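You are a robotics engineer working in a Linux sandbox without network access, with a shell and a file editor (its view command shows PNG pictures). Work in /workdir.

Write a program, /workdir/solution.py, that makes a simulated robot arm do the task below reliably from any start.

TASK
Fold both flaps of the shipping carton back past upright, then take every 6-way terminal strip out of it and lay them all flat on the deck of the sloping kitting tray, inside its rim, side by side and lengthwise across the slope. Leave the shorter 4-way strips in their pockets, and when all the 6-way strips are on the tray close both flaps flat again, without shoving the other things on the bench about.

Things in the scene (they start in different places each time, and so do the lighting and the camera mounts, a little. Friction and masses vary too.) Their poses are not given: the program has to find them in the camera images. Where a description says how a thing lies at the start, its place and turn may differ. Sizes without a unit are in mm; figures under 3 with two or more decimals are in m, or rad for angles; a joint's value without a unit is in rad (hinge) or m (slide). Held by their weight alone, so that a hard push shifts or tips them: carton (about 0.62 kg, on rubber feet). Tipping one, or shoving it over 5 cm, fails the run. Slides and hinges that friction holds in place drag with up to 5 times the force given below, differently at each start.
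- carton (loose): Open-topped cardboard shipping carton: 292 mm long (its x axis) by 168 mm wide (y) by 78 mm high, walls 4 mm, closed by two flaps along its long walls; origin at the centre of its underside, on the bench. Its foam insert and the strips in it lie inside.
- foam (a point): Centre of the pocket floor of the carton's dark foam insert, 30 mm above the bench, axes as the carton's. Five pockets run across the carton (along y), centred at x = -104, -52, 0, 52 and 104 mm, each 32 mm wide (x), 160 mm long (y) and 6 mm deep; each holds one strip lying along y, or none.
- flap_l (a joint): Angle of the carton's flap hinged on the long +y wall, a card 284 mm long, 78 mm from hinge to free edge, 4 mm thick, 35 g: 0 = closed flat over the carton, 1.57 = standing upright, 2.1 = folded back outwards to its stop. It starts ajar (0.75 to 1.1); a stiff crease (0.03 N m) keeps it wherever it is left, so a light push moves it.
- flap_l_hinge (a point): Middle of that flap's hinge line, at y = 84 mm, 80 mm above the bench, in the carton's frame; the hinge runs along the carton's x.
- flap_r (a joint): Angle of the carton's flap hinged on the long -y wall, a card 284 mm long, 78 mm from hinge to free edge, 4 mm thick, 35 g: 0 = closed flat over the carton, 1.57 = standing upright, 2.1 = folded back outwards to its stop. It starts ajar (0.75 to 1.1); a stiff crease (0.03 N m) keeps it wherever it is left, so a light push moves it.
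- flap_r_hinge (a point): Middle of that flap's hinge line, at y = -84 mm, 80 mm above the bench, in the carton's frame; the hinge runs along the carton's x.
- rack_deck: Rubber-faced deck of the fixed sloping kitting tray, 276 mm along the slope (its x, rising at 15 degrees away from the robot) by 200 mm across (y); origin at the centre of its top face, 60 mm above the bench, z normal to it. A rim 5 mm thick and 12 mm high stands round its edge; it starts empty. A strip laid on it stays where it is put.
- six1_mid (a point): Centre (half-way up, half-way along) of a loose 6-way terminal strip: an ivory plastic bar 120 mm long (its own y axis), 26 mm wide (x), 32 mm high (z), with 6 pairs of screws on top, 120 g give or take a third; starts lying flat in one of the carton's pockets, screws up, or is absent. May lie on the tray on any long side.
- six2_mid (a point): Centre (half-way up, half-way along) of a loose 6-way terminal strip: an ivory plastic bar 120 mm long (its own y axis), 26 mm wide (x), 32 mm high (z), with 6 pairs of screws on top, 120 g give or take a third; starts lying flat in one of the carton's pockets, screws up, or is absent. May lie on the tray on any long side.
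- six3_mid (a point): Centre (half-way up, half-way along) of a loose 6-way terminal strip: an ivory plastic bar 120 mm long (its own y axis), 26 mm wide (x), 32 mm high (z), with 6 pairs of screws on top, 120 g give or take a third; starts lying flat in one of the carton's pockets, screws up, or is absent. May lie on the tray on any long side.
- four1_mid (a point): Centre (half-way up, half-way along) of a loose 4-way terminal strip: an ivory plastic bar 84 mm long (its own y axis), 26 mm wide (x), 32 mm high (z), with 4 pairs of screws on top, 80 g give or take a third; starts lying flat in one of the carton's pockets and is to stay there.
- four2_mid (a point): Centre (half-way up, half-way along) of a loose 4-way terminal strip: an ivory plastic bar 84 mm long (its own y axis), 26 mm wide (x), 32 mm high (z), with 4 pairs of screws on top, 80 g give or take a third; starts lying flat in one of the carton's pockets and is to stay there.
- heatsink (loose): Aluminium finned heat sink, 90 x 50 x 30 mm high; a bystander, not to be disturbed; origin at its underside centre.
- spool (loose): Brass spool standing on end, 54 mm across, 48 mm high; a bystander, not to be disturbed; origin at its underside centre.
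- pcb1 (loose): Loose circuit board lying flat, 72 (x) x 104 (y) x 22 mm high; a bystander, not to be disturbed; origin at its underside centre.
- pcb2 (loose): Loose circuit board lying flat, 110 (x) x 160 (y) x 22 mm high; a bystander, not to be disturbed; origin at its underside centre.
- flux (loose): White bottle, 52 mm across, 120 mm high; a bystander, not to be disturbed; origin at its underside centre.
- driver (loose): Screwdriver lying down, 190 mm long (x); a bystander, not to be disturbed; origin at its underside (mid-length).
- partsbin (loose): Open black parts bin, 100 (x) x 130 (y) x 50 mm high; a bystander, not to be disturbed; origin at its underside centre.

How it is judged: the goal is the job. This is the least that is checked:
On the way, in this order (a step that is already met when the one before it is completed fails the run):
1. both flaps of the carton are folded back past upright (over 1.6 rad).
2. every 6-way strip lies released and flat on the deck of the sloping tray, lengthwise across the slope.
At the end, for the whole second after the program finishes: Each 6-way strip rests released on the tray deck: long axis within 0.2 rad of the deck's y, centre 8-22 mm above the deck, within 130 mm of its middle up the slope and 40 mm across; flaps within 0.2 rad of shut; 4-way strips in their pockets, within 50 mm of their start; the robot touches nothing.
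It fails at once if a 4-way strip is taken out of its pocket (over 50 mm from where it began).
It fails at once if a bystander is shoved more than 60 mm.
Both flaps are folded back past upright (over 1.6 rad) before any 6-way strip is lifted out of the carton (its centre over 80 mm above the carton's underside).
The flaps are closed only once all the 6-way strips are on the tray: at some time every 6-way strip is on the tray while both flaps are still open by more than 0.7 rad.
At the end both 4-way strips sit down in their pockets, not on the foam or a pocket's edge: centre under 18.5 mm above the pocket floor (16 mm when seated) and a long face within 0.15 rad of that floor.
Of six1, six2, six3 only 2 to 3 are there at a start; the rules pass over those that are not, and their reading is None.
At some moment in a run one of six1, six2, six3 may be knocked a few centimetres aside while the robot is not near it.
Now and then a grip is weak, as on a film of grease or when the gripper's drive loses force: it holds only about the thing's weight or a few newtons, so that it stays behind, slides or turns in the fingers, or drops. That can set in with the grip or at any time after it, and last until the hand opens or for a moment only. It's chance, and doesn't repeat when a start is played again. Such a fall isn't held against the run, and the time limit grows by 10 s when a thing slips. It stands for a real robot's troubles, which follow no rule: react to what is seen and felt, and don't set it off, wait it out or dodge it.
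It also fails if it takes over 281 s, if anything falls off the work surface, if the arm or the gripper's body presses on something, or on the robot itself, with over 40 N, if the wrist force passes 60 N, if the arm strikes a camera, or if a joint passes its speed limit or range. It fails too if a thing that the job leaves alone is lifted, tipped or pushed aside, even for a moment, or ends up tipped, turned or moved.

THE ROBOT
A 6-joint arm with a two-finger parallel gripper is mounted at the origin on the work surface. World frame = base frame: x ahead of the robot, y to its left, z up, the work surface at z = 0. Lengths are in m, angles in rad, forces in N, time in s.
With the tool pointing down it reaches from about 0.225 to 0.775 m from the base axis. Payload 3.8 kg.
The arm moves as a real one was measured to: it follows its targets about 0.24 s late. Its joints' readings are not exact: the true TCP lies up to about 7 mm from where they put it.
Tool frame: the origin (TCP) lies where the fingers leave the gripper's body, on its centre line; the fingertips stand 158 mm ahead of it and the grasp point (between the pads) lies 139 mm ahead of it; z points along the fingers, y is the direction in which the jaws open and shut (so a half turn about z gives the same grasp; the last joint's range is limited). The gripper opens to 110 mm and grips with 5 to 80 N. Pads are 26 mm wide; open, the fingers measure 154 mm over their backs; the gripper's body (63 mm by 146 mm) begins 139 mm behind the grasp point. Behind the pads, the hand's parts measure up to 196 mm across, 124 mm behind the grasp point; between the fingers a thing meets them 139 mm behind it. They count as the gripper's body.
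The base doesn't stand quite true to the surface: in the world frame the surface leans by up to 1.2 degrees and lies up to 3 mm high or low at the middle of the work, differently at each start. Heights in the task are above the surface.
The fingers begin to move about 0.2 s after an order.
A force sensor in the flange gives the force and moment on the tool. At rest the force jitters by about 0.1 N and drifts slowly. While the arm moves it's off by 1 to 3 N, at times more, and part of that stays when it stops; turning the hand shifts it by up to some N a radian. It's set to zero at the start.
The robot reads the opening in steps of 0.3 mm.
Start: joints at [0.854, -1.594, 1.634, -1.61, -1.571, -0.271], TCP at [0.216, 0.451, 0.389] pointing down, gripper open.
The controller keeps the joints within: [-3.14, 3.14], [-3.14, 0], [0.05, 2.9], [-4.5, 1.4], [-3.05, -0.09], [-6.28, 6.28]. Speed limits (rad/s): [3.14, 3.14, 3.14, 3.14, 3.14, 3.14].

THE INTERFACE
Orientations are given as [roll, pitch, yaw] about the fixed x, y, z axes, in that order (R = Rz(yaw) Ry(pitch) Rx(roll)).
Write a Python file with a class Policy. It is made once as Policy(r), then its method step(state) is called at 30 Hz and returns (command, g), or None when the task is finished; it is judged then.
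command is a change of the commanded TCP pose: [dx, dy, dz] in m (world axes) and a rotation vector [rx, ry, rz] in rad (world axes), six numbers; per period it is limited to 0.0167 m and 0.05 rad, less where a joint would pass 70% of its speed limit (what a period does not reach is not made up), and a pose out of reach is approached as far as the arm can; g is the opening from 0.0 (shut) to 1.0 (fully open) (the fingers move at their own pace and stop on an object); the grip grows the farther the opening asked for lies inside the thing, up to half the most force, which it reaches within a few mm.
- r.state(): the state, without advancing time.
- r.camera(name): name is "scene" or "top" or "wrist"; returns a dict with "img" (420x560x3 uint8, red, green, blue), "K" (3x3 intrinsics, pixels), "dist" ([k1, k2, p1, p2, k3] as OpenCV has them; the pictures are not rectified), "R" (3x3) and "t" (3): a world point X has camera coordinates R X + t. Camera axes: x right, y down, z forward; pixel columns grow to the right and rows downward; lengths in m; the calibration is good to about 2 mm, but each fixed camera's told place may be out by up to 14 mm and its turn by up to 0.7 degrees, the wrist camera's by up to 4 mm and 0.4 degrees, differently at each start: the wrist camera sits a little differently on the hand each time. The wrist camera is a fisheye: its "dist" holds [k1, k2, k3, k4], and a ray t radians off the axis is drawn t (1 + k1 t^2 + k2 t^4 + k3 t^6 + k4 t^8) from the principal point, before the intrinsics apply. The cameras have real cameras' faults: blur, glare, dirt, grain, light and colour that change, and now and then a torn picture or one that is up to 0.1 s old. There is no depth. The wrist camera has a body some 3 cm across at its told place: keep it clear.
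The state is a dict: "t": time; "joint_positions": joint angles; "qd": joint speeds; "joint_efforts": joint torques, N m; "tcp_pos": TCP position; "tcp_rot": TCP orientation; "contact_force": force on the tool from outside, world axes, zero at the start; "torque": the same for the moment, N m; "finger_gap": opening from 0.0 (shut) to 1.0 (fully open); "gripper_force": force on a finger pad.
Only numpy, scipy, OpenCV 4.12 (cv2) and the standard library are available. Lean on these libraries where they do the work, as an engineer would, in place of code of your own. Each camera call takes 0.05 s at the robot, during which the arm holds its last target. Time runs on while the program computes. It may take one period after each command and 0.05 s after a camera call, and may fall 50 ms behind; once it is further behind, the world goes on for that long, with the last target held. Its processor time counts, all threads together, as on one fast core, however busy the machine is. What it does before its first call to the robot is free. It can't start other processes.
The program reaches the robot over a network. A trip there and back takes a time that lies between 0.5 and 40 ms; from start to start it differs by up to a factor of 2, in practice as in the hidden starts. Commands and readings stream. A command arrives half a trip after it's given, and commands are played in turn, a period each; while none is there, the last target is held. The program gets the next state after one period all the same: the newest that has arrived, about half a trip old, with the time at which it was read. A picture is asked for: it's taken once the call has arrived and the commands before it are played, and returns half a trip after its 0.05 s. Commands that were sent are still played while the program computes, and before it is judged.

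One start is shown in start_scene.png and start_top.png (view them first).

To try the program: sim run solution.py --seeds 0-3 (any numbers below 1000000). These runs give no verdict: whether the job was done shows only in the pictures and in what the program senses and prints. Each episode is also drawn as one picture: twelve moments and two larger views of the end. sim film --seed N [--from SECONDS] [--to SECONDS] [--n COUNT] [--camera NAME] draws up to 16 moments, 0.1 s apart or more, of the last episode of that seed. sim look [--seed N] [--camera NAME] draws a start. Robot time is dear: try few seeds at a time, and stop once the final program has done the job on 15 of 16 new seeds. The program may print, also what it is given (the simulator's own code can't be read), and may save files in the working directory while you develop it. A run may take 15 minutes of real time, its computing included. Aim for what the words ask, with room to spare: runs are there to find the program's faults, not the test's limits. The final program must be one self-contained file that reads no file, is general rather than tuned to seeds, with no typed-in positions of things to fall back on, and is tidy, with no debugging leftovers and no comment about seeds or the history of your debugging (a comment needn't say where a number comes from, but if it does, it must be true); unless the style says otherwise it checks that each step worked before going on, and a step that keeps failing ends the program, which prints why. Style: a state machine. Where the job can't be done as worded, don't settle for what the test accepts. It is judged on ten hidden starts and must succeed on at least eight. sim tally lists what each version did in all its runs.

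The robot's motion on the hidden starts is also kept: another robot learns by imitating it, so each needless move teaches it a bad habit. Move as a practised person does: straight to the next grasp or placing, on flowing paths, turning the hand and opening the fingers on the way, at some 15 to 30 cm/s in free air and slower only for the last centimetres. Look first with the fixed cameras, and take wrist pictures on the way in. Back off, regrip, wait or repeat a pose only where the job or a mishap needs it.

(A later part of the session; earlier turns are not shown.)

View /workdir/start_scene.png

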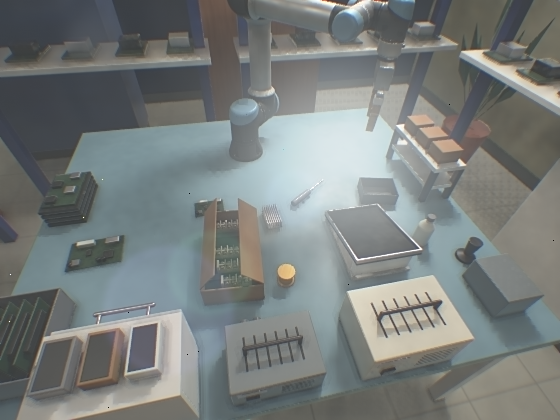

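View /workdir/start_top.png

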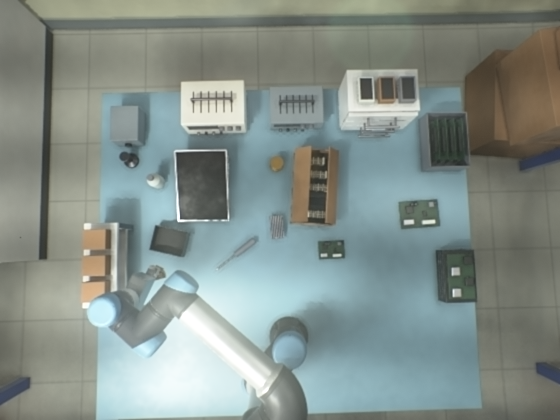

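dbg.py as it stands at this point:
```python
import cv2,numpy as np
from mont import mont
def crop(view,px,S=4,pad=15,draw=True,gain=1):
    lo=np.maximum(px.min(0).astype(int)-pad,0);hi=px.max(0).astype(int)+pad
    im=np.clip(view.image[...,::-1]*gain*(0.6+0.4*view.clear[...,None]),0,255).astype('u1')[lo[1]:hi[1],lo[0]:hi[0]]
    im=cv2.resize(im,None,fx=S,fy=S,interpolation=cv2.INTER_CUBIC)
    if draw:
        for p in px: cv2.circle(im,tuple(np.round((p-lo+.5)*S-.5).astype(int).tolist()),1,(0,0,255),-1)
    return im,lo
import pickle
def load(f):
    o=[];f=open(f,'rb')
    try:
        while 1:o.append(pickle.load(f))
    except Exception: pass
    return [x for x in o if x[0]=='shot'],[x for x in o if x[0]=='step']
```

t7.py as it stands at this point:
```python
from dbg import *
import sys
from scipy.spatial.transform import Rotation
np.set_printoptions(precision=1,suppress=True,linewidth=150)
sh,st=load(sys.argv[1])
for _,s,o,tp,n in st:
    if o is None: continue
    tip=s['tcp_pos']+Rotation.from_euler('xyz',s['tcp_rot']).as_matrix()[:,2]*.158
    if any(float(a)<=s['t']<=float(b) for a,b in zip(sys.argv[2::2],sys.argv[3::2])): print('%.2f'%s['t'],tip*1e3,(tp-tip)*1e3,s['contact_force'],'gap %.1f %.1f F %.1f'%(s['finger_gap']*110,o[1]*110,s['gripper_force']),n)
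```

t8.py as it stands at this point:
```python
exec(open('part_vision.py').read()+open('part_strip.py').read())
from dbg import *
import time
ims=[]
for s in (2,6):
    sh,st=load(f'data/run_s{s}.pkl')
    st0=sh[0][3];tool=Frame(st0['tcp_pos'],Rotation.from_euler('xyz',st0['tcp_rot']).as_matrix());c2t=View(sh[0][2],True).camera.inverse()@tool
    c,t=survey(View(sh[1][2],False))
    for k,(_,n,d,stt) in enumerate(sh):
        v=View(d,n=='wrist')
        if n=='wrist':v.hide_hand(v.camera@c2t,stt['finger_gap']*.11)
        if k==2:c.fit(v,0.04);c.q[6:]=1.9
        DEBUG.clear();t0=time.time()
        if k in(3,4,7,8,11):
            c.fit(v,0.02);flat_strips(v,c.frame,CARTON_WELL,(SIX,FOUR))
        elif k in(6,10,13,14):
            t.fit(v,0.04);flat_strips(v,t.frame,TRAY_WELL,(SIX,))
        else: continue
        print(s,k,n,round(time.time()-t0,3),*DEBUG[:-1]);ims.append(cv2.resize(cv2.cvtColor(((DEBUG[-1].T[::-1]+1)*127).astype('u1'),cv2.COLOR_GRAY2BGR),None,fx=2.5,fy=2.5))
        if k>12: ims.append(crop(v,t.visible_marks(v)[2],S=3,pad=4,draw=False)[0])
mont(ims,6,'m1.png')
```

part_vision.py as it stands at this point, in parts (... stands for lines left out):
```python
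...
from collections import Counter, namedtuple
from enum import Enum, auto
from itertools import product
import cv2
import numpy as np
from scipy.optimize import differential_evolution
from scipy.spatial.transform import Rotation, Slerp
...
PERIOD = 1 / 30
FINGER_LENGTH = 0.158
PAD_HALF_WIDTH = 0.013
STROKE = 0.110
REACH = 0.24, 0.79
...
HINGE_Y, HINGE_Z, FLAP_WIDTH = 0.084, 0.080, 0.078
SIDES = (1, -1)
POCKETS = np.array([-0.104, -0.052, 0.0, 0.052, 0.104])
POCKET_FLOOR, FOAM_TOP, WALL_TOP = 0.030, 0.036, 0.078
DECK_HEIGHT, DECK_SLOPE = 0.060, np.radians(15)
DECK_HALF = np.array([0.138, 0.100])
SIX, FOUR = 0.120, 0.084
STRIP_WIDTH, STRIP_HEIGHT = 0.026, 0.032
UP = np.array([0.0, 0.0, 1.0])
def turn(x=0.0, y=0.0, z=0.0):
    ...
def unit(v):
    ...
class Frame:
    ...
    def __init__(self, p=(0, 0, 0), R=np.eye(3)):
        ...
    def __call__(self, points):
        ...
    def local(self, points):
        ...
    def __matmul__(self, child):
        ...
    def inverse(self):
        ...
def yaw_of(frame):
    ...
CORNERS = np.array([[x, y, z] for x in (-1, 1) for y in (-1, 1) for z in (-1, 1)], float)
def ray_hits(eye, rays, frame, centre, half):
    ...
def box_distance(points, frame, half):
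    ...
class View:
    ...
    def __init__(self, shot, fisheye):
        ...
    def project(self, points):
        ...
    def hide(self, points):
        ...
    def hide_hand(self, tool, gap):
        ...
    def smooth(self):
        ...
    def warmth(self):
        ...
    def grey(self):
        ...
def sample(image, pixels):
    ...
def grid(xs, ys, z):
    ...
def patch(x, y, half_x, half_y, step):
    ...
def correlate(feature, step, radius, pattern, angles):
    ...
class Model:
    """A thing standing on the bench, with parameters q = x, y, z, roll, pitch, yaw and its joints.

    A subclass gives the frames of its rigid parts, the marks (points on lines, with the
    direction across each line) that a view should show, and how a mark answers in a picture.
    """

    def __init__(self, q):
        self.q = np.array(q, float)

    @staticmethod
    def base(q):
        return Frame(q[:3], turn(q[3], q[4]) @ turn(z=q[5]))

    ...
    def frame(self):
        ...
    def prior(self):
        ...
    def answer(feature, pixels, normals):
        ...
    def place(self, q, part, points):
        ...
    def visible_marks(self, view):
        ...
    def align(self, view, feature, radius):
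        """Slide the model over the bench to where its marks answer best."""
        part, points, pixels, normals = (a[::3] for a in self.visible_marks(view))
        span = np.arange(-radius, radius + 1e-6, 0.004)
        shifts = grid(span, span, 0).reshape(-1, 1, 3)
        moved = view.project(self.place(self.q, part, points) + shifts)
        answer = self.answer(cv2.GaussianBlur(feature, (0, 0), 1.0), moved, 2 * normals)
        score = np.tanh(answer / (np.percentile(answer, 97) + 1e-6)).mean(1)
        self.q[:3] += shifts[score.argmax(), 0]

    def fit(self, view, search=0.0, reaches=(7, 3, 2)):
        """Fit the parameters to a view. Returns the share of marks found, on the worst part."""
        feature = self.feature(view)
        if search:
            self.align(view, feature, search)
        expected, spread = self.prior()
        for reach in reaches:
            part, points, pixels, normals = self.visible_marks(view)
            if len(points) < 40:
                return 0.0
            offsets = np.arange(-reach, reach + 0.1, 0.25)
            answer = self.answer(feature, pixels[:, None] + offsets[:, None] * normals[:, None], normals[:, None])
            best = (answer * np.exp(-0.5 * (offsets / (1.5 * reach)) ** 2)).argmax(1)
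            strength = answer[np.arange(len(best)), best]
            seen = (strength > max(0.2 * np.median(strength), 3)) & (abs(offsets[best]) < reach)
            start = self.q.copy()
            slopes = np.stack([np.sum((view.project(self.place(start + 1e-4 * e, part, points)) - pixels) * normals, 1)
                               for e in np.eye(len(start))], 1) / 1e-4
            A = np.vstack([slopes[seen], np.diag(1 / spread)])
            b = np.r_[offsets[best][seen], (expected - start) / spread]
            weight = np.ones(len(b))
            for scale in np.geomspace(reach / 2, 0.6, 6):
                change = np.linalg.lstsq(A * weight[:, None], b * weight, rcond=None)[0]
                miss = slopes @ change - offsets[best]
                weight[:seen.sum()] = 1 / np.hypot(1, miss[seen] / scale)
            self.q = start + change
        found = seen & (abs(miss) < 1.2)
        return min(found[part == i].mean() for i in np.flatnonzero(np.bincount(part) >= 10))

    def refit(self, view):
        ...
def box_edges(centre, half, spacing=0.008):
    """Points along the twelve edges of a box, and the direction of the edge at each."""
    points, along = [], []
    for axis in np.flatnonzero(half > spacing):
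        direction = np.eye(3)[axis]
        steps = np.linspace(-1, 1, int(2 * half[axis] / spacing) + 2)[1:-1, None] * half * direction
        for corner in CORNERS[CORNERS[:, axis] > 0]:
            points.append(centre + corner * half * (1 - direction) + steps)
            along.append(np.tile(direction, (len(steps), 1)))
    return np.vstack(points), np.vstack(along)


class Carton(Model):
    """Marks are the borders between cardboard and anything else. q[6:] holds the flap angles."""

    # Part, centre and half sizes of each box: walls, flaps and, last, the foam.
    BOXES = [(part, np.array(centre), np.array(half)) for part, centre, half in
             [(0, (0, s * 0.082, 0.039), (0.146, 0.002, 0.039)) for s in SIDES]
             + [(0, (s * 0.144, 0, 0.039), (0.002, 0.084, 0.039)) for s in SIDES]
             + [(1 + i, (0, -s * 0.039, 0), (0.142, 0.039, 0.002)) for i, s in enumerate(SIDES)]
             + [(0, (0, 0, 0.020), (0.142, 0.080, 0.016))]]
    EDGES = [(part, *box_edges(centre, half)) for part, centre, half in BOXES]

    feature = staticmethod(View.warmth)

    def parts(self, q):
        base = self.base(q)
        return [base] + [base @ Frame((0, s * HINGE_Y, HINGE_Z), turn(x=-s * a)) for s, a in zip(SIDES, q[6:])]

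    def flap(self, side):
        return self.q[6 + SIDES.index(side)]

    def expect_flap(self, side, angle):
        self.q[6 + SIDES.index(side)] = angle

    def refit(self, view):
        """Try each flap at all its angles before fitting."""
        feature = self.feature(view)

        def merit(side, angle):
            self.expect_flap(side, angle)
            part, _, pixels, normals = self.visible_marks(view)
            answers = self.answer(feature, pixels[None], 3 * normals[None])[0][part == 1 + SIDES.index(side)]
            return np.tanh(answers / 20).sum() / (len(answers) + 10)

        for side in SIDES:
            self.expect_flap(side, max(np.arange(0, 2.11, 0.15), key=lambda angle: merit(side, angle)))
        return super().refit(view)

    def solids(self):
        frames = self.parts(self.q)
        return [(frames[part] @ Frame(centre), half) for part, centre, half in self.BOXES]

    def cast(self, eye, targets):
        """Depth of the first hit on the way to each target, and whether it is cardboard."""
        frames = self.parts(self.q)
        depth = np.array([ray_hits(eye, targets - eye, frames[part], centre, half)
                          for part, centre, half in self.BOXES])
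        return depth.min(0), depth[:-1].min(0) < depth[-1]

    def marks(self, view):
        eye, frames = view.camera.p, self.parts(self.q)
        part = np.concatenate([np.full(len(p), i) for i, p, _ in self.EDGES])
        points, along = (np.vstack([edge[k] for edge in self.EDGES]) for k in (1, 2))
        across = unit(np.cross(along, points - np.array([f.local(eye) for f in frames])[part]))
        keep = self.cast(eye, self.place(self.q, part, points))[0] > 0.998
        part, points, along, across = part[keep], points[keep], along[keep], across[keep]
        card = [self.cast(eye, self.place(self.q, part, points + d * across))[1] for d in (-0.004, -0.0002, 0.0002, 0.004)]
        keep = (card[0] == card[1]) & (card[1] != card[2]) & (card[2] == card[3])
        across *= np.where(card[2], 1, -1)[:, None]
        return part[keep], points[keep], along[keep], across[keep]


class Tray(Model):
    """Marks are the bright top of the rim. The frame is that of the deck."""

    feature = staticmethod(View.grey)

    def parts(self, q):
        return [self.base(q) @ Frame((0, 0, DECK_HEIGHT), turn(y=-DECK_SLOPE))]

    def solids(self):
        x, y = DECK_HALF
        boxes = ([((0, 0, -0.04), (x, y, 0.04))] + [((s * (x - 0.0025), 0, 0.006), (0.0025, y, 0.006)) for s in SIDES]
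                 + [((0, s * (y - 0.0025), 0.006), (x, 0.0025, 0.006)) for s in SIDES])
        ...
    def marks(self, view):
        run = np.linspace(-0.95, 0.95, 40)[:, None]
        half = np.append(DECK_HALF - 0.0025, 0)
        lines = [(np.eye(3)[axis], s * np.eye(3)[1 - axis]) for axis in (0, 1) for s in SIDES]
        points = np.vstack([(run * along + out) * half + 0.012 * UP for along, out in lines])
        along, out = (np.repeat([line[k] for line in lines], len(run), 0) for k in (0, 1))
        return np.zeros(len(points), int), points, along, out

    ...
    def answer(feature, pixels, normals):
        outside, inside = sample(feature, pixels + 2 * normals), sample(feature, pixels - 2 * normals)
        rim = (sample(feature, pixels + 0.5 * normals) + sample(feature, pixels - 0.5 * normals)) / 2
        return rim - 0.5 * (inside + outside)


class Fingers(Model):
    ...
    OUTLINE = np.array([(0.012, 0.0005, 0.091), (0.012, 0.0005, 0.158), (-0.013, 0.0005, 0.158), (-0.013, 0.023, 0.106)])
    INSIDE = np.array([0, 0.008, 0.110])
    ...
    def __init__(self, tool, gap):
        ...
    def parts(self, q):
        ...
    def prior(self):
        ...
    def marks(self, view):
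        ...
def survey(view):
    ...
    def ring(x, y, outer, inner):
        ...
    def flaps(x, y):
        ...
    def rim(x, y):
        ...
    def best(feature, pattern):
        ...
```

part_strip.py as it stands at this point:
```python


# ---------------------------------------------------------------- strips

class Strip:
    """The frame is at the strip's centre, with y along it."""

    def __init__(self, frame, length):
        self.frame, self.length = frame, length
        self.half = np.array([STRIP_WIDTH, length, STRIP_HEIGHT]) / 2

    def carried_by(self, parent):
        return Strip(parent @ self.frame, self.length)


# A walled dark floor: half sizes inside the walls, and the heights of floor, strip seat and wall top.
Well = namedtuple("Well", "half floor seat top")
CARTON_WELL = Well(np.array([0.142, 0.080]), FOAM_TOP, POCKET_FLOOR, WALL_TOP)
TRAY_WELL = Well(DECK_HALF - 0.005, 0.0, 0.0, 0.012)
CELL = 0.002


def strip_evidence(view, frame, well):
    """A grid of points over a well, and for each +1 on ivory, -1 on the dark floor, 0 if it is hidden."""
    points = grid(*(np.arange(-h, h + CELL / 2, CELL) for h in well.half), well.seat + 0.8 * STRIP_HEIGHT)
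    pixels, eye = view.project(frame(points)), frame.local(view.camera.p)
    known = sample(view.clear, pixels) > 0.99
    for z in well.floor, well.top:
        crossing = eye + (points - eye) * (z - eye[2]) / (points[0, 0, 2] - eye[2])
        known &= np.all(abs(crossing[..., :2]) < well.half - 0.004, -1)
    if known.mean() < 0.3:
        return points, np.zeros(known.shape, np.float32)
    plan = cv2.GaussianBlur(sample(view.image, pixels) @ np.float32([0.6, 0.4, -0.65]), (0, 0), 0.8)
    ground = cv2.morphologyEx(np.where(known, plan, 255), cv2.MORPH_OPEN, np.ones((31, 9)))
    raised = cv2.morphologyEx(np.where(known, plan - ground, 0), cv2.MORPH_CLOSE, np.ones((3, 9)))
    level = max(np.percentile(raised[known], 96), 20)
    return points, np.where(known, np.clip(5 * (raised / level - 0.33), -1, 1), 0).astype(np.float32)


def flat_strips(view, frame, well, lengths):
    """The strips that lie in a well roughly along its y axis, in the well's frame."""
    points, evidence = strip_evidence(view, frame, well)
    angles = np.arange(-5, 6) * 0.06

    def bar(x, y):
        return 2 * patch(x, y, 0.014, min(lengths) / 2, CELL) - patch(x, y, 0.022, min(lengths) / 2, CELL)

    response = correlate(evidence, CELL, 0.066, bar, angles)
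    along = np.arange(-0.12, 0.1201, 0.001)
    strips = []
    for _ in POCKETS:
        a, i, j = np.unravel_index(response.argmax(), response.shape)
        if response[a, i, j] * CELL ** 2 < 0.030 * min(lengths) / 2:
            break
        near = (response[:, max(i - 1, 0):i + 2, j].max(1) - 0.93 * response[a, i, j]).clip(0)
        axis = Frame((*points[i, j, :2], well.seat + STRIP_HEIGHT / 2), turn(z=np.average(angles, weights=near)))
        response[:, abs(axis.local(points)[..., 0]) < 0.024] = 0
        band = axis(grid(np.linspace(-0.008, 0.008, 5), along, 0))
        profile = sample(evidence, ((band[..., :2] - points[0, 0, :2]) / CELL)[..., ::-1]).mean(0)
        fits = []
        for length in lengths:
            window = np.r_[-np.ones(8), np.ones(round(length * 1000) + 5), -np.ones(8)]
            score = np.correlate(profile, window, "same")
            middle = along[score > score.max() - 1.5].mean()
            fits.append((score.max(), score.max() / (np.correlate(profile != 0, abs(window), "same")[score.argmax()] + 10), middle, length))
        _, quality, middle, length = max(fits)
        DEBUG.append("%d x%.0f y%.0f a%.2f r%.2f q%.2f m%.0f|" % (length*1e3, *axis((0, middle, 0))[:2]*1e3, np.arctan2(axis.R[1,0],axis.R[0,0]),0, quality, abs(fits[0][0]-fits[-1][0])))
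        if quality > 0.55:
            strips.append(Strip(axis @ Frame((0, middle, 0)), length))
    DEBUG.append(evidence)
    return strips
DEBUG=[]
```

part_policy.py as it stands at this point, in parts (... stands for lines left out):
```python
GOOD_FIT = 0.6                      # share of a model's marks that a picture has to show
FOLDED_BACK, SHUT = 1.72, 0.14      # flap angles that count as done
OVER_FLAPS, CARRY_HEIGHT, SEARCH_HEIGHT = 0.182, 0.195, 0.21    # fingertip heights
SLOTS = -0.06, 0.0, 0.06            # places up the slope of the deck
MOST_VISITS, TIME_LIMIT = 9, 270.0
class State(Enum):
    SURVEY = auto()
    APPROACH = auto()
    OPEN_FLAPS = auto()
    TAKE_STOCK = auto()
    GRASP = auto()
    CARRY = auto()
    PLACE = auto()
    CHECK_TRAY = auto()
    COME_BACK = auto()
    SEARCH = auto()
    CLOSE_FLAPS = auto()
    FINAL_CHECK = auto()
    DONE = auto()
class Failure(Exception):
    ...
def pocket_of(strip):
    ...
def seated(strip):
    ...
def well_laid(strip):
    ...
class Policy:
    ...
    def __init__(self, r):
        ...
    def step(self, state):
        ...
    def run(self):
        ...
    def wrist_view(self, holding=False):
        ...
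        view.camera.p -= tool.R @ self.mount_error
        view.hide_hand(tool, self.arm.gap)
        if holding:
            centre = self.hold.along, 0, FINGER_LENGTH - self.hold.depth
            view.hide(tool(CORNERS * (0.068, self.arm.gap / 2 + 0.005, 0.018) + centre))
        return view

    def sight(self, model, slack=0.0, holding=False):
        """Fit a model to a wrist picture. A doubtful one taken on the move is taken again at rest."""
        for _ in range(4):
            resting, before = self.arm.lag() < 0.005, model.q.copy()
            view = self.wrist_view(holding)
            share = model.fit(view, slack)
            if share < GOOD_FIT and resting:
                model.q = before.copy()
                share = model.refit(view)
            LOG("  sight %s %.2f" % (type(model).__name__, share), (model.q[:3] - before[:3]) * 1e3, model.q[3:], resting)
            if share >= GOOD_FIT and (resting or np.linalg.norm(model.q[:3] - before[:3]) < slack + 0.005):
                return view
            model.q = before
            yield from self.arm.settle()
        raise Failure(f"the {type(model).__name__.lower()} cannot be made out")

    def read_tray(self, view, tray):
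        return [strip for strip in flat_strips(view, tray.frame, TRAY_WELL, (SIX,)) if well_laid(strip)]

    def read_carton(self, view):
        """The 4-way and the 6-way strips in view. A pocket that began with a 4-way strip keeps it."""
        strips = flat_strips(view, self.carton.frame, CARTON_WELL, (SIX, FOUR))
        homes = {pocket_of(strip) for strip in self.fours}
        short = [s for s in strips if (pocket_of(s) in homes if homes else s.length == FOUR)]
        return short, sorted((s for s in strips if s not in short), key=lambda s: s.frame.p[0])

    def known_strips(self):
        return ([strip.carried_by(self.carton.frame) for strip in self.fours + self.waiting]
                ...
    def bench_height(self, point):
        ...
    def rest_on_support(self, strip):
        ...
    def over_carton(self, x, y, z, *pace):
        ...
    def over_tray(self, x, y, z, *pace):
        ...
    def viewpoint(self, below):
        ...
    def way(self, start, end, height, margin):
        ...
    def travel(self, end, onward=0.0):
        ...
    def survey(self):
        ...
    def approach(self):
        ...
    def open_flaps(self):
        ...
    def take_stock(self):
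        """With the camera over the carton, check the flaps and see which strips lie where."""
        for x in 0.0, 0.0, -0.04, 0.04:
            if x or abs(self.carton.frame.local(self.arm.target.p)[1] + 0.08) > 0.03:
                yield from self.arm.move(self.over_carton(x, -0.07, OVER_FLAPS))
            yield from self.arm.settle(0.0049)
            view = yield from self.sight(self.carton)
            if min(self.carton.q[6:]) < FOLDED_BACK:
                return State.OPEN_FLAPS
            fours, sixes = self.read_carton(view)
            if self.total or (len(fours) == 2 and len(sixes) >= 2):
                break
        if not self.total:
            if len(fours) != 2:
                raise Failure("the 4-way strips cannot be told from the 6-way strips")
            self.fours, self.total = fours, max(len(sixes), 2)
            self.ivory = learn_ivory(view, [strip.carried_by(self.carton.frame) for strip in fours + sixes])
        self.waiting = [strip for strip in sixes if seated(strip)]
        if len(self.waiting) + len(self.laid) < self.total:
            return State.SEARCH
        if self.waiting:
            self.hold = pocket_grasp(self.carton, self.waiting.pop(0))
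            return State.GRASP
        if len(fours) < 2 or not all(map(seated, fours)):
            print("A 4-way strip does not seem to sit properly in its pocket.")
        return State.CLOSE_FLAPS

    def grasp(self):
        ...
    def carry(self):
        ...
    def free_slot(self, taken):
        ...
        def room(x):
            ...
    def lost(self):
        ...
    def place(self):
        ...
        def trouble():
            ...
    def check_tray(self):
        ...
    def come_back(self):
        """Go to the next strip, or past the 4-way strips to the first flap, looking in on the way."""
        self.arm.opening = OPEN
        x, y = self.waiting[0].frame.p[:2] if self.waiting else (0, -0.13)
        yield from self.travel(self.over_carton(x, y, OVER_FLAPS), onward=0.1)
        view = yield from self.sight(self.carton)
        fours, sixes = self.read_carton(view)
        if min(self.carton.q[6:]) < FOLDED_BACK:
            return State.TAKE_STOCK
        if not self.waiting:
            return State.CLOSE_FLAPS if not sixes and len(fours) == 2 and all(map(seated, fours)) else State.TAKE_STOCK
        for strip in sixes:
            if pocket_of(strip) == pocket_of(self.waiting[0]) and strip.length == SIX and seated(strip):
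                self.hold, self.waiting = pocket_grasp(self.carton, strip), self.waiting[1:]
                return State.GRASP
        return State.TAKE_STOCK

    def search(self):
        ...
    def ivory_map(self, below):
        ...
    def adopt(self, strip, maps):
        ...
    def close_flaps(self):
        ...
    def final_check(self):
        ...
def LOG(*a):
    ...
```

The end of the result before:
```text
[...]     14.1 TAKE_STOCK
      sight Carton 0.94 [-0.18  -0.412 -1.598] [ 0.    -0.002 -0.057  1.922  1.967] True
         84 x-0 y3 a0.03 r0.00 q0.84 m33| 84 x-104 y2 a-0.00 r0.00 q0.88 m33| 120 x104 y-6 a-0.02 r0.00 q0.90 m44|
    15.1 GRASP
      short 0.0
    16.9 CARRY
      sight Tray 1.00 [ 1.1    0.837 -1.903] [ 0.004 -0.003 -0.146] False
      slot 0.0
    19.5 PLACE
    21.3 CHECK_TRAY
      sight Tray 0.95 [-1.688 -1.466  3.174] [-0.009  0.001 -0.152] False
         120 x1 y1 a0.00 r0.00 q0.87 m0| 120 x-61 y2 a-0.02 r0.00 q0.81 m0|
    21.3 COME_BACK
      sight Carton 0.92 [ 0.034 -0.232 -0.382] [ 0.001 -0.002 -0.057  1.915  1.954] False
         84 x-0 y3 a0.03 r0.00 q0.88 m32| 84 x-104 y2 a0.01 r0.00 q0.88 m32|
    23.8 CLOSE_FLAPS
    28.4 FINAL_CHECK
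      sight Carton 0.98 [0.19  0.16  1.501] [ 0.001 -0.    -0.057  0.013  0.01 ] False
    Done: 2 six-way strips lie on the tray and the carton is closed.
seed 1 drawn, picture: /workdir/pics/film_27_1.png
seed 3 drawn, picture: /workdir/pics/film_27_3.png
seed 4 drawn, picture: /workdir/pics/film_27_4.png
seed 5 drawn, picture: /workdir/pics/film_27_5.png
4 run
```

```bash
cd /workdir; cat > show.py <<'E'
from dbg import *
import sys
ims=[]
for a in sys.argv[1:]:
    s,ts=a.split(':');sh,st=load(f'data/run_s{s}.pkl')
    for t in ts.split(','):
        x=min(sh,key=lambda x:abs(x[3]['t']-float(t)))
        im=cv2.resize(x[2]['img'][80:300,140:420,::-1],None,fx=2.2,fy=2.2,interpolation=cv2.INTER_CUBIC);cv2.putText(im,'%s %.1f'%(s,x[3]['t']),(5,20),0,.7,(0,0,255),2);ims.append(im)
mont(ims,3,'m1.png')
E
cat > forces.py <<'E'
from dbg import *
import sys
for s in sys.argv[1].split(','):
  sh,st=load(f'data/run_s{s}.pkl');o=[];last=-9
  for x in st:
    f=np.linalg.norm(x[1]['contact_force']);t=x[1]['t']
    if f>8:
        if t-last>.2:o.append([round(t,1),x[4][6:],0])
        o[-1][2]=max(o[-1][2],round(f));last=t
  print(s,o)
E
python3 forces.py 1,3,4,5; python3 show.py 3:10.6,12.4,19.2,21.2 5:14 1:11.9
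```

View /workdir/m1.png

```text
1 [[5.1, 'OPEN_FLAPS', 8], [7.4, 'CARRY', 9], [16.0, 'PLACE', 25]]
3 [[8.1, 'CARRY', 8]]
4 [[6.5, 'CARRY', 9]]
5 []
```

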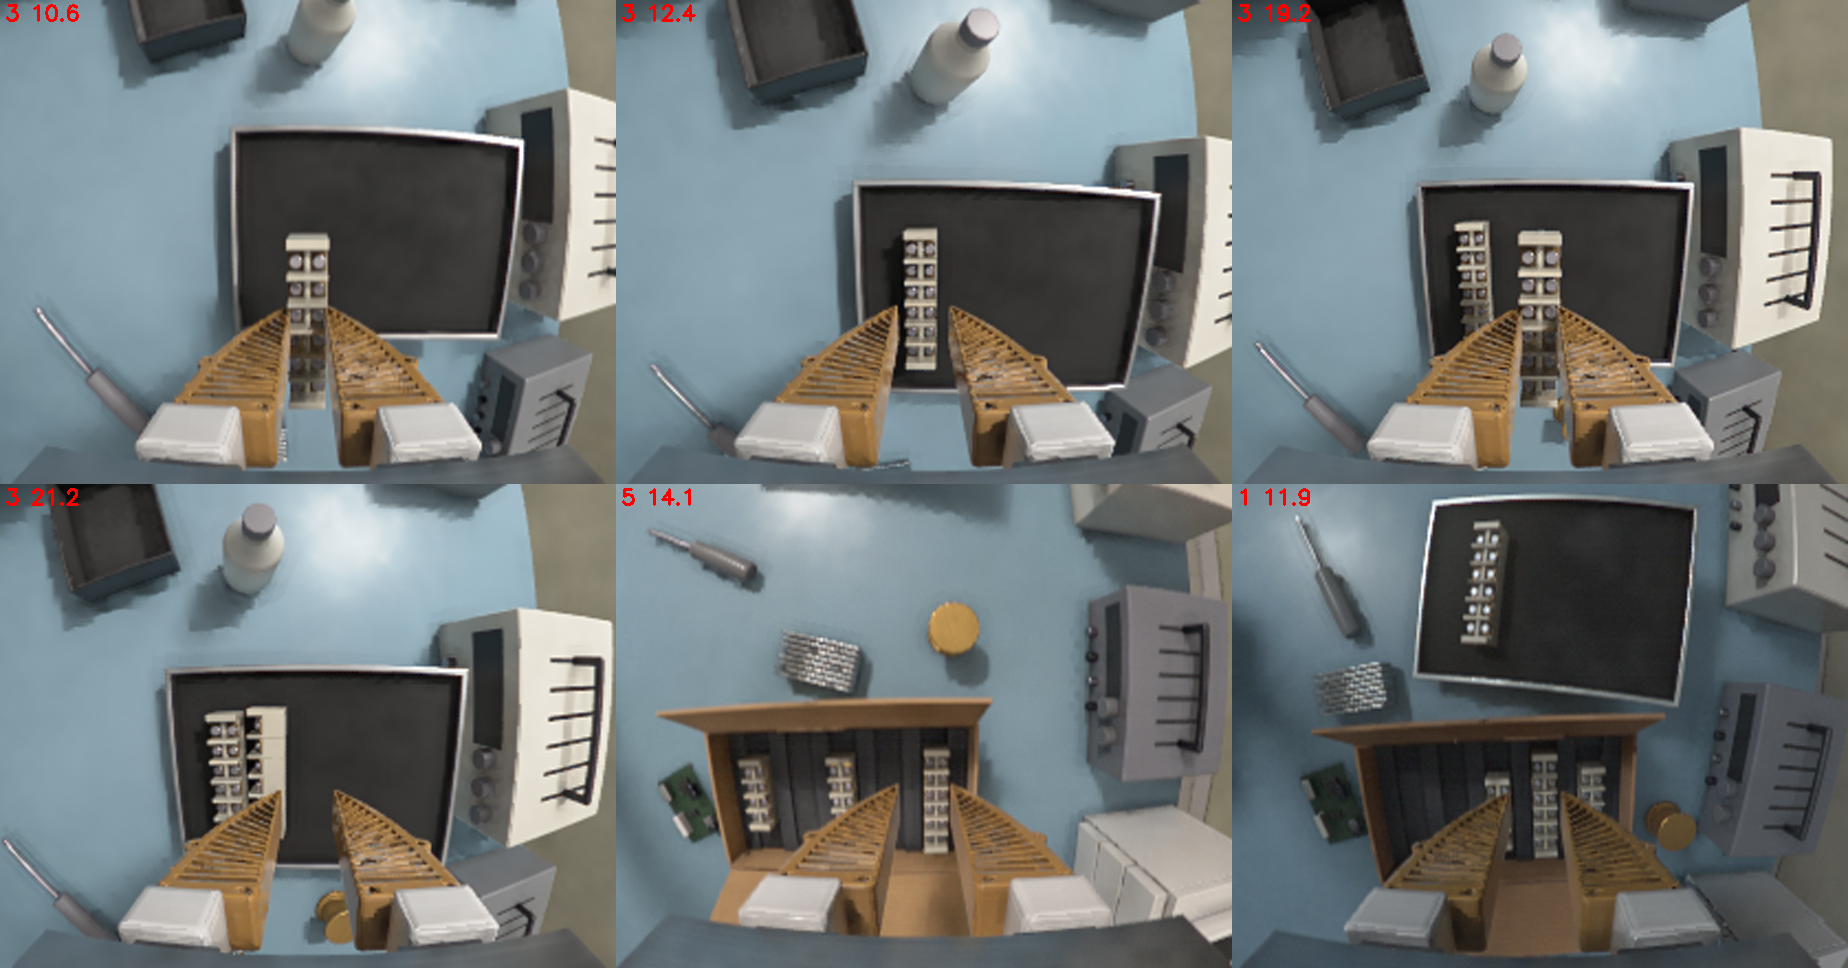

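```bash
cd /workdir; cat > t11.py <<'E'
exec(open('part_vision.py').read()+open('part_strip.py').read())
from dbg import *
import sys
np.set_printoptions(precision=4,suppress=True,linewidth=150)
ims=[]
for s in sys.argv[1].split(','):
    sh,st=load(f'data/run_s{s}.pkl')
    w=[x for x in sh if x[1]=='wrist'];st0=w[0][3];tool=Frame(st0['tcp_pos'],Rotation.from_euler('xyz',st0['tcp_rot']).as_matrix());c2t=View(w[0][2],True).camera.inverse()@tool
    top=View(sh[0][2],False);c,t=survey(top);c.fit(top,.012);t.fit(top,.012);print(s,t.q);old=c.q.copy()
    for k,(_,n,d,stt) in enumerate(w):
        v=View(d,True);T=v.camera@c2t;v.hide_hand(T,stt['finger_gap']*.11)
        if k==1:c.fit(v,.045);t.q[:2]+=c.q[:2]-old[:2];t.q[2]=c.q[2];q0=t.q.copy();print('init',q0)
        if k>1 and abs(T.p[1]-t.q[1])<.12:
            if stt['gripper_force']>5: v.hide(T(CORNERS*(.068,.017,.018)+(0,0,.154)))
            t.q=q0.copy();print('  %.1f %.2f'%(stt['t'],t.fit(v,0.02)),t.q);ims.append(crop(v,t.visible_marks(v)[2])[0])
mont(ims[:6],3,'m1.png')
E
python3 t11.py 3; python3 t7.py data/run_s1.pkl 15.6 16.5
```

View /workdir/m1.png

```text
3 [ 0.6314  0.2377  0.0049  0.0024 -0.0013 -0.1012]
init [ 0.6319  0.248   0.0039  0.0024 -0.0013 -0.1012]
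  10.6 0.88 [ 0.6143  0.2504  0.0075  0.0037  0.0006 -0.0955]
  12.4 1.00 [ 0.6336  0.2491  0.0115  0.0042 -0.0009 -0.1036]
  12.7 1.00 [ 0.6338  0.249   0.0109  0.0036 -0.007  -0.1055]
  18.9 0.99 [ 0.6348  0.2487  0.0088 -0.0009 -0.0061 -0.1071]
  19.2 0.98 [ 0.6343  0.2486  0.0099  0.0011 -0.0011 -0.1061]
  21.2 0.98 [ 0.6345  0.249   0.0091  0.0034 -0.0012 -0.1042]
15.61 [576.3 116.4 107.6] [  6.1   0.2 -24.2] [ 0.1  2.4 -0.7] gap 24.9 24.7 F 9.3 State.PLACE
15.64 [577.1 116.4 104. ] [  5.8   0.1 -22.7] [-0.3  2.2 -0.6] gap 24.9 24.7 F 9.3 State.PLACE
15.68 [577.9 116.5 100.6] [  5.5   0.  -21.5] [-0.3  3.  -0.3] gap 24.9 24.7 F 9.3 State.PLACE
15.71 [578.7 116.5  97.5] [  5.4  -0.  -20.6] [-0.6  2.5 -0.5] gap 24.9 24.7 F 9.3 State.PLACE
15.74 [579.4 116.5  94.6] [  5.   -0.1 -19. ] [ 0.2  3.6 -0.6] gap 24.9 24.7 F 9.3 State.PLACE
15.78 [580.1 116.5  91.9] [  4.5  -0.1 -16.9] [ 0.7  2.9 -1.3] gap 24.9 24.7 F 9.3 State.PLACE
15.81 [580.8 116.6  89.3] [  3.8  -0.1 -14.3] [ 0.8  2.9 -0.5] gap 24.9 24.7 F 9.3 State.PLACE
15.84 [581.4 116.6  86.9] [  3.1  -0.1 -11.9] [ 0.3  1.9 -0.1] gap 24.9 24.7 F 9.3 State.PLACE
15.88 [582.  116.6  84.6] [ 2.6 -0.1 -9.6] [ 0.2  2.  -0.1] gap 24.9 24.7 F 9.3 State.PLACE
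15.91 [582.4 116.5  82.6] [ 2.2 -0.  -7.6] [ 0.4  2.8 -0.4] gap 24.9 24.7 F 9.3 State.PLACE
15.94 [582.8 116.5  80.9] [ 1.8 -0.  -5.9] [1.2 2.2 0.1] gap 24.9 24.7 F 9.3 State.PLACE
15.97 [583.1 116.5  79.6] [ 1.4 -0.  -4.7] [0.6 2.1 0.2] gap 24.9 36.0 F 9.3 State.PLACE
16.01 [583.4 116.5  78.5] [ 1.2 -0.  -3.5] [0.2 1.6 0.6] gap 24.9 36.0 F 9.3 State.PLACE
16.04 [583.6 116.5  77.7] [ 1.  -0.  -2.7] [-6.5  1.9  9.7] gap 24.9 36.0 F 9.6 State.PLACE
16.07 [583.9 116.4  77.4] [ 0.7  0.  -2.4] [-11.8   1.6  15.3] gap 24.9 36.0 F 9.8 State.PLACE
16.11 [583.9 116.4  77. ] [ 0.6  0.  -2.1] [-14.6   0.8  19.2] gap 24.9 36.0 F 9.9 State.PLACE
16.14 [584.  116.5  76.8] [ 0.5  0.  -1.9] [-15.3   1.6  19.3] gap 24.9 36.0 F 10.0 State.PLACE
16.18 [584.1 116.5  76.6] [ 0.5 -0.  -1.6] [-15.6   1.6  20. ] gap 24.9 36.0 F 10.1 State.PLACE
16.21 [584.3 116.5  76.2] [ 0.1 -0.  -0.6] [-0.1  1.8  1.1] gap 29.3 36.0 F 0.0 State.PLACE
16.24 [584.4 116.5  75.8] [-0.4 -0.   1.1] [0.1 2.8 2. ] gap 32.5 36.0 F 0.0 State.PLACE
16.27 [584.5 116.5  75.6] [-1.1  0.   3.8] [0.4 2.6 1.8] gap 34.4 36.0 F 0.0 State.PLACE
16.31 [584.5 116.5  75.4] [-2.   0.1  7.3] [0.3 2.5 1.8] gap 35.0 36.0 F 0.0 State.PLACE
16.34 [584.4 116.5  75.4] [-3.   0.2 11.7] [0.4 2.3 1.6] gap 35.7 36.0 F 0.0 State.PLACE
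16.38 [584.3 116.5  75.7] [-4.1  0.2 16. ] [0.4 2.3 2. ] gap 35.7 36.0 F 0.0 State.PLACE
16.41 [584.1 116.5  76.3] [-5.2  0.3 19.9] [0.4 2.4 1.2] gap 36.0 36.0 F 0.0 State.PLACE
16.44 [583.7 116.5  77.4] [-6.   0.3 23.4] [0.5 2.6 0.9] gap 36.0 36.0 F 0.0 State.PLACE
16.48 [583.3 116.5  79.2] [-6.9  0.4 26.5] [ 0.1  2.6 -0.1] gap 36.0 36.0 F 0.0 State.PLACE
```

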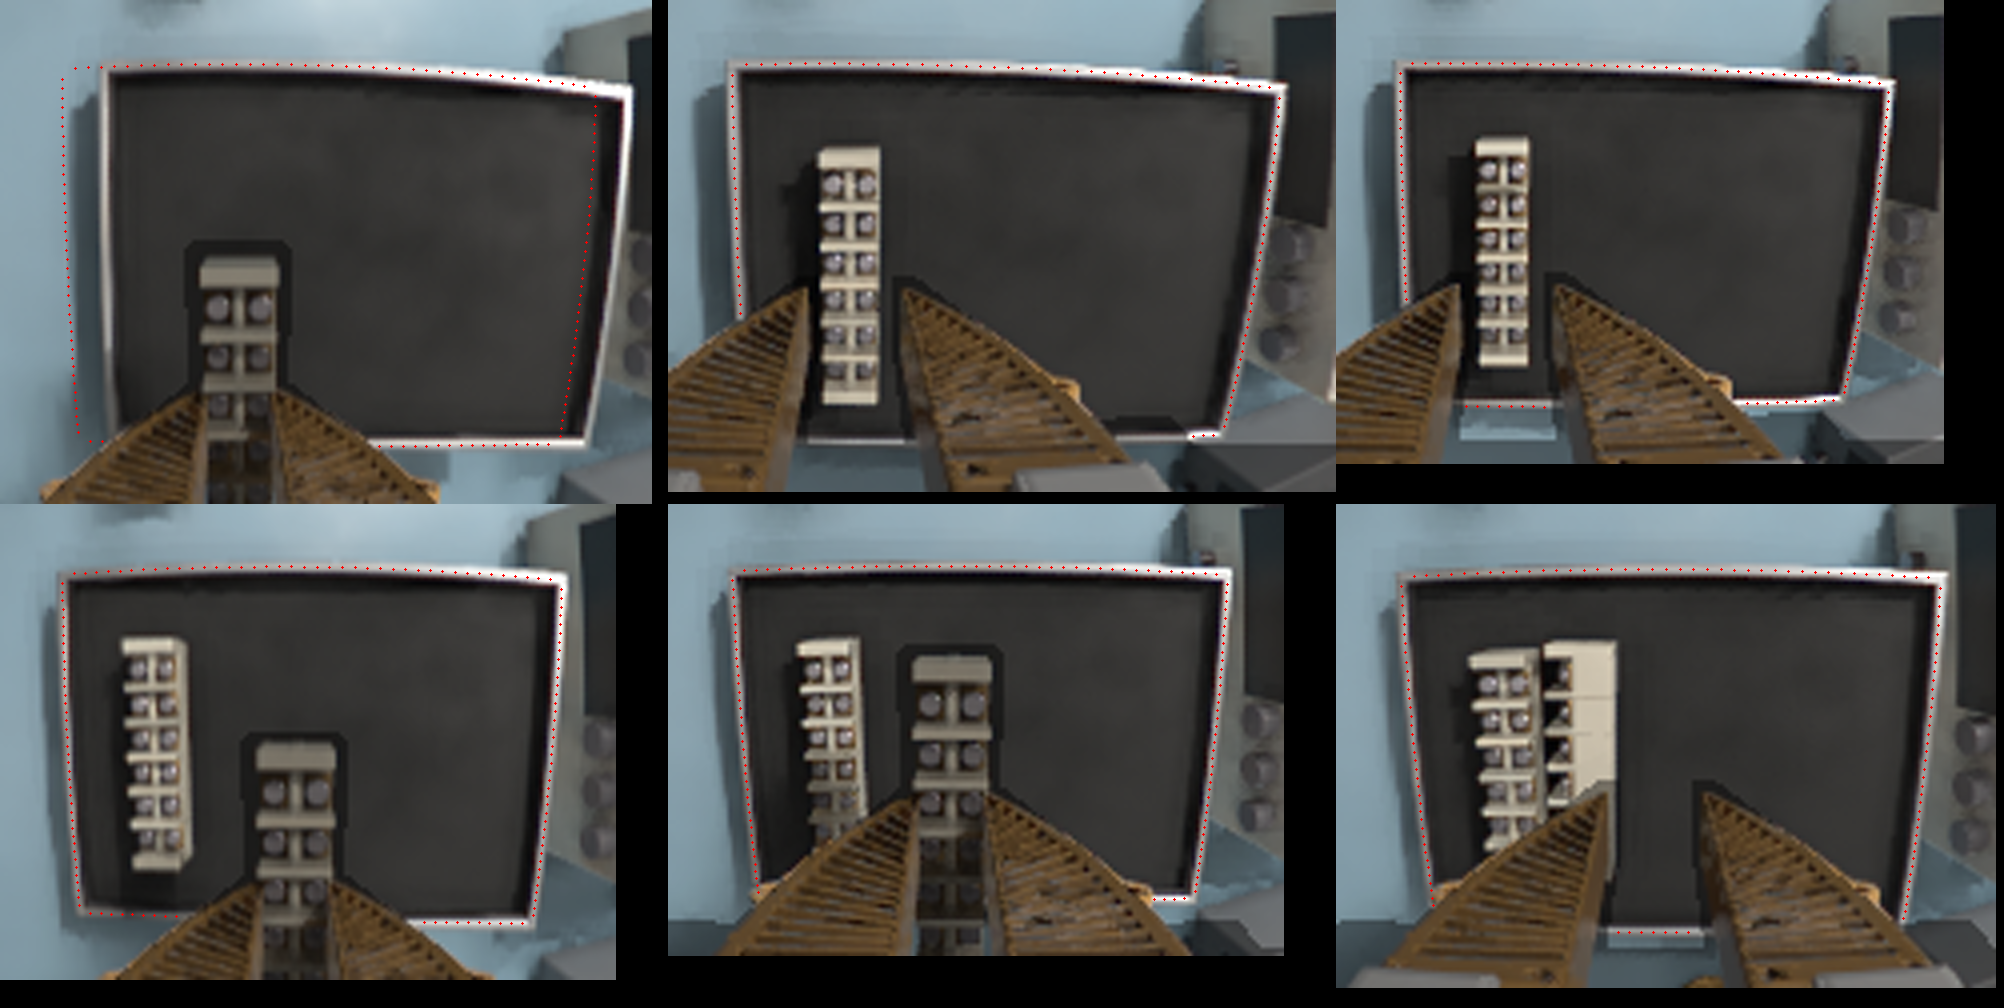

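```bash
cd /workdir; python3 - <<'E'
def rep(f,*pairs):
    s=open(f).read()
    for a,b in zip(pairs[::2],pairs[1::2]):
        assert a in s,a
        s=s.replace(a,b)
    open(f,'w').write(s)
rep('part_vision.py',
"np.tanh(answer / (np.percentile(answer, 97) + 1e-6)).mean(1)","np.tanh(answer / max(np.median(answer.max(0)), 1)).mean(1)",
"max(0.2 * np.median(strength), 3)","max(self.FAINTEST * np.percentile(strength, 70), 3)",
'''    def __init__(self, q):
        self.q = np''','''    FAINTEST = 0.15     # the weakest answer that counts, as a share of a strong one

    def __init__(self, q):
        self.q = np''',
'''    feature = staticmethod(View.grey)

    def parts(self, q):
        return [self.base(q) @ Frame((0, 0, DECK_HEIGHT), turn(y=-DECK_SLOPE))]''','''    FAINTEST = 0.25
    feature = staticmethod(View.grey)

    def parts(self, q):
        return [self.base(q) @ Frame((0, 0, DECK_HEIGHT), turn(y=-DECK_SLOPE))] * 4''',
"Marks are the bright top of the rim. The frame","Marks are the bright top of the rim, each side a part. The frame",
"return np.zeros(len(points), int), points, along, out","return np.repeat(np.arange(4), len(run)), points, along, out",
"return rim - 0.5 * (inside + outside)","return rim - 0.6 * inside - 0.4 * outside",
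"np.bincount(part) >= 10","np.bincount(part) >= 15")
rep('part_strip.py',
'''        profile = sample(evidence, ((band[..., :2] - points[0, 0, :2]) / CELL)[..., ::-1]).mean(0)
''','''        cells = ((band[..., :2] - points[0, 0, :2]) / CELL)[..., ::-1]
        profile, seen = (sample(image, cells).mean(0) for image in (evidence, np.float32(evidence != 0)))
''','np.correlate(profile != 0, abs(window), "same")[score.argmax()] + 10','np.correlate(seen, abs(window), "same")[score.argmax()] + 10',
"CELL ** 2 < 0.030 * min(lengths) / 2","CELL ** 2 < 0.001")
s=open('part_policy.py').read()
a=s.index('    def sight(');b=s.index('    def read_tray')
s=s[:a]+'''    def sight(self, model, slack=0.0, holding=False):
        """Fit a model to a wrist picture and return the view, lined up with the model.

        A picture taken on the move may be old: it only adjusts a pose that is known already,
        and if it is at odds with that pose it is taken again at rest.
        """
        for attempt in range(4):
            resting, before = self.arm.lag() < 0.005, model.q.copy()
            view = self.wrist_view(holding)
            share = model.refit(view) if attempt else model.fit(view, slack)
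            expected = np.linalg.norm(model.q[:3] - before[:3]) < slack + 0.006
            LOG("  sight %s %.2f" % (type(model).__name__, share), (model.q[:3] - before[:3]) * 1e3, model.q[3:], resting)
            if share >= GOOD_FIT and (expected or attempt):
                if not (resting or slack):
                    camera = model.frame.inverse() @ view.camera
                    model.q[:6] += 0.6 * (before - model.q)[:6]
                    view.camera = model.frame @ camera
                return view
            model.q = before
            yield from self.arm.settle()
        raise Failure(f"the {type(model).__name__.lower()} cannot be made out")

'''+s[b:]
open('part_policy.py','w').write(s)
rep('part_policy.py','''        fours, sixes = self.read_carton(view)
        if min(self.carton.q[6:]) < FOLDED_BACK:
            return State.TAKE_STOCK
        if not self.waiting:
''','''        if min(self.carton.q[6:]) < FOLDED_BACK:
            return State.TAKE_STOCK
        if not self.waiting:
            fours, sixes = self.read_carton(view)
''','''        for strip in sixes:
            if pocket_of(strip) == pocket_of(self.waiting[0]) and strip.length == SIX and seated(strip):''',
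'''        for strip in flat_strips(view, self.carton.frame, CARTON_WELL, (SIX,)):
            if pocket_of(strip) == pocket_of(self.waiting[0]) and seated(strip):''')
E
python3 t11.py 3,1,4,5; python3 t8.py | cut -c1-220
```

```text
3 [ 0.6317  0.2378  0.0031  0.0018 -0.0012 -0.101 ]
init [ 0.6322  0.2481  0.0039  0.0018 -0.0012 -0.101 ]
  10.6 0.97 [ 0.6343  0.2487  0.0103  0.0033 -0.003  -0.1007]
  12.4 1.00 [ 0.6337  0.2491  0.0113  0.0047 -0.0009 -0.1036]
  12.7 1.00 [ 0.634   0.249   0.0108  0.0038 -0.0069 -0.1061]
  18.9 0.95 [ 0.6348  0.2487  0.0087 -0.0009 -0.0056 -0.1075]
  19.2 0.95 [ 0.6343  0.2486  0.0098  0.0009 -0.0011 -0.1065]
  21.2 0.92 [ 0.6345  0.249   0.009   0.0039 -0.0013 -0.1044]
1 [ 0.5743  0.1398 -0.0051 -0.0004 -0.0003 -0.0341]
init [ 0.5838  0.1131  0.0043 -0.0004 -0.0003 -0.0341]
  9.0 1.00 [ 0.5851  0.1149  0.0024 -0.0057 -0.0008 -0.0328]
  10.8 0.96 [ 0.5853  0.1155  0.0023 -0.003   0.0002 -0.0289]
  15.0 1.00 [ 0.5848  0.1155  0.0026 -0.0047  0.002  -0.0304]
  16.8 1.00 [ 0.5849  0.1159  0.0025 -0.0017  0.0003 -0.0304]
4 [ 0.5777 -0.2765 -0.009  -0.0008 -0.0008 -0.1087]
init [ 0.5888 -0.2805  0.0035 -0.0008 -0.0008 -0.1087]
  9.2 1.00 [ 0.5933 -0.2804  0.0036 -0.0032 -0.0001 -0.0937]
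  11.0 1.00 [ 0.5931 -0.2799  0.0031 -0.006   0.0006 -0.0969]
  17.3 1.00 [ 0.5931 -0.2802  0.0044 -0.0035  0.0008 -0.094 ]
  19.1 1.00 [ 0.593  -0.2798  0.0039 -0.0075  0.0006 -0.0982]
  25.3 1.00 [ 0.5931 -0.2799  0.0047 -0.0042  0.0011 -0.0945]
  27.1 1.00 [ 0.5929 -0.2794  0.0043 -0.0048  0.0005 -0.0987]
5 [ 0.5666  0.3321 -0.0039 -0.     -0.0003 -0.1561]
init [ 0.5718  0.3327 -0.0012 -0.     -0.0003 -0.1561]
  10.3 1.00 [ 0.571   0.3367  0.0088  0.0026 -0.0042 -0.1459]
  12.0 0.96 [ 0.5702  0.3366  0.0096  0.0059 -0.0014 -0.1483]
  19.5 1.00 [ 0.5712  0.3374  0.0076  0.0041 -0.0041 -0.1465]
  21.3 0.92 [ 0.5695  0.3358  0.0113 -0.0106  0.0015 -0.1527]
2 3 wrist 0.038 84 x-0 y-2 a-0.03 r0.00 q0.89 m30| 84 x-52 y-2 a-0.00 r0.00 q0.89 m31| 120 x52 y6 a0.03 r0.00 q0.74 m21| 120 x106 y-2 a-0.02 r0.00 q0.88 m45| 120 x-104 y0 a-0.01 r0.00 q0.83 m38|
2 4 wrist 0.038 84 x-52 y-2 a-0.01 r0.00 q0.88 m29| 120 x-104 y0 a0.00 r0.00 q0.88 m36| 84 x-0 y-3 a-0.02 r0.00 q0.88 m26| 120 x52 y7 a0.01 r0.00 q0.86 m40| 120 x106 y-3 a-0.01 r0.00 q0.80 m33|
2 6 wrist 0.021 120 x-61 y2 a0.01 r0.00 q0.91 m0|
2 7 wrist 0.037 84 x0 y-3 a-0.02 r0.00 q0.88 m30| 120 x52 y7 a0.03 r0.00 q0.86 m37| 84 x-52 y-2 a-0.02 r0.00 q0.89 m30| 120 x106 y-2 a-0.00 r0.00 q0.91 m50|
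2 8 wrist 0.04 120 x52 y7 a0.03 r0.00 q0.82 m35| 84 x-0 y-3 a-0.03 r0.00 q0.88 m24| 120 x106 y-3 a-0.01 r0.00 q0.83 m38| 84 x-52 y-2 a-0.01 r0.00 q0.88 m27|
2 10 wrist 0.023 120 x31 y9 a0.00 r0.00 q0.90 m0| 120 x-61 y2 a-0.03 r0.00 q0.75 m0|
2 11 wrist 0.038 84 x-0 y-2 a-0.03 r0.00 q0.89 m32| 84 x-52 y-2 a-0.01 r0.00 q0.89 m33| 120 x106 y-3 a-0.01 r0.00 q0.86 m43|
2 13 top 0.023 120 x-61 y0 a0.02 r0.00 q0.88 m0| 120 x33 y9 a0.01 r0.00 q0.84 m0|
2 14 scene 0.024 120 x23 y5 a0.03 r0.00 q0.90 m0| 120 x63 y13 a0.00 r0.00 q0.84 m0| 120 x-69 y-1 a0.02 r0.00 q0.85 m0| 120 x-29 y6 a0.01 r0.00 q0.61 m0|
6 3 wrist 0.037 120 x-1 y9 a-0.04 r0.00 q0.88 m44| 84 x-52 y9 a-0.01 r0.00 q0.89 m26| 84 x52 y-7 a-0.00 r0.00 q0.88 m27| 120 x-103 y-11 a-0.06 r0.00 q0.77 m42|
6 4 wrist 0.036 120 x-2 y7 a0.01 r0.00 q0.90 m47| 120 x-106 y-11 a-0.01 r0.00 q0.85 m29| 84 x50 y-9 a0.05 r0.00 q0.86 m17| 84 x-52 y7 a0.02 r0.00 q0.57 m28|
6 6 wrist 0.021 120 x-61 y-14 a0.02 r0.00 q0.83 m0|
6 7 wrist 0.037 120 x-2 y9 a-0.01 r0.00 q0.91 m43| 84 x-52 y10 a0.00 r0.00 q0.87 m20| 84 x50 y-7 a-0.02 r0.00 q0.87 m23|
6 8 wrist 0.038 120 x0 y7 a-0.03 r0.00 q0.88 m46| 84 x-50 y7 a0.03 r0.00 q0.86 m22| 84 x52 y-9 a-0.03 r0.00 q0.78 m17|
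6 10 wrist 0.022 120 x31 y8 a0.01 r0.00 q0.61 m0| 120 x-63 y-10 a-0.03 r0.00 q0.75 m0|
6 11 wrist 0.037 120 x2 y20 a-0.01 r0.00 q0.90 m32| 84 x-52 y9 a0.00 r0.00 q0.87 m19|
6 13 top 0.023 120 x-63 y-12 a-0.02 r0.00 q0.87 m0| 120 x31 y-4 a-0.00 r0.00 q0.51 m0|
6 14 scene 0.023 120 x-73 y-13 a-0.02 r0.00 q0.90 m0| 120 x21 y-4 a0.02 r0.00 q0.47 m0| 120 x-49 y-13 a-0.02 r0.00 q0.72 m0| 120 x43 y-6 a-0.29 r0.00 q0.47 m0|
```

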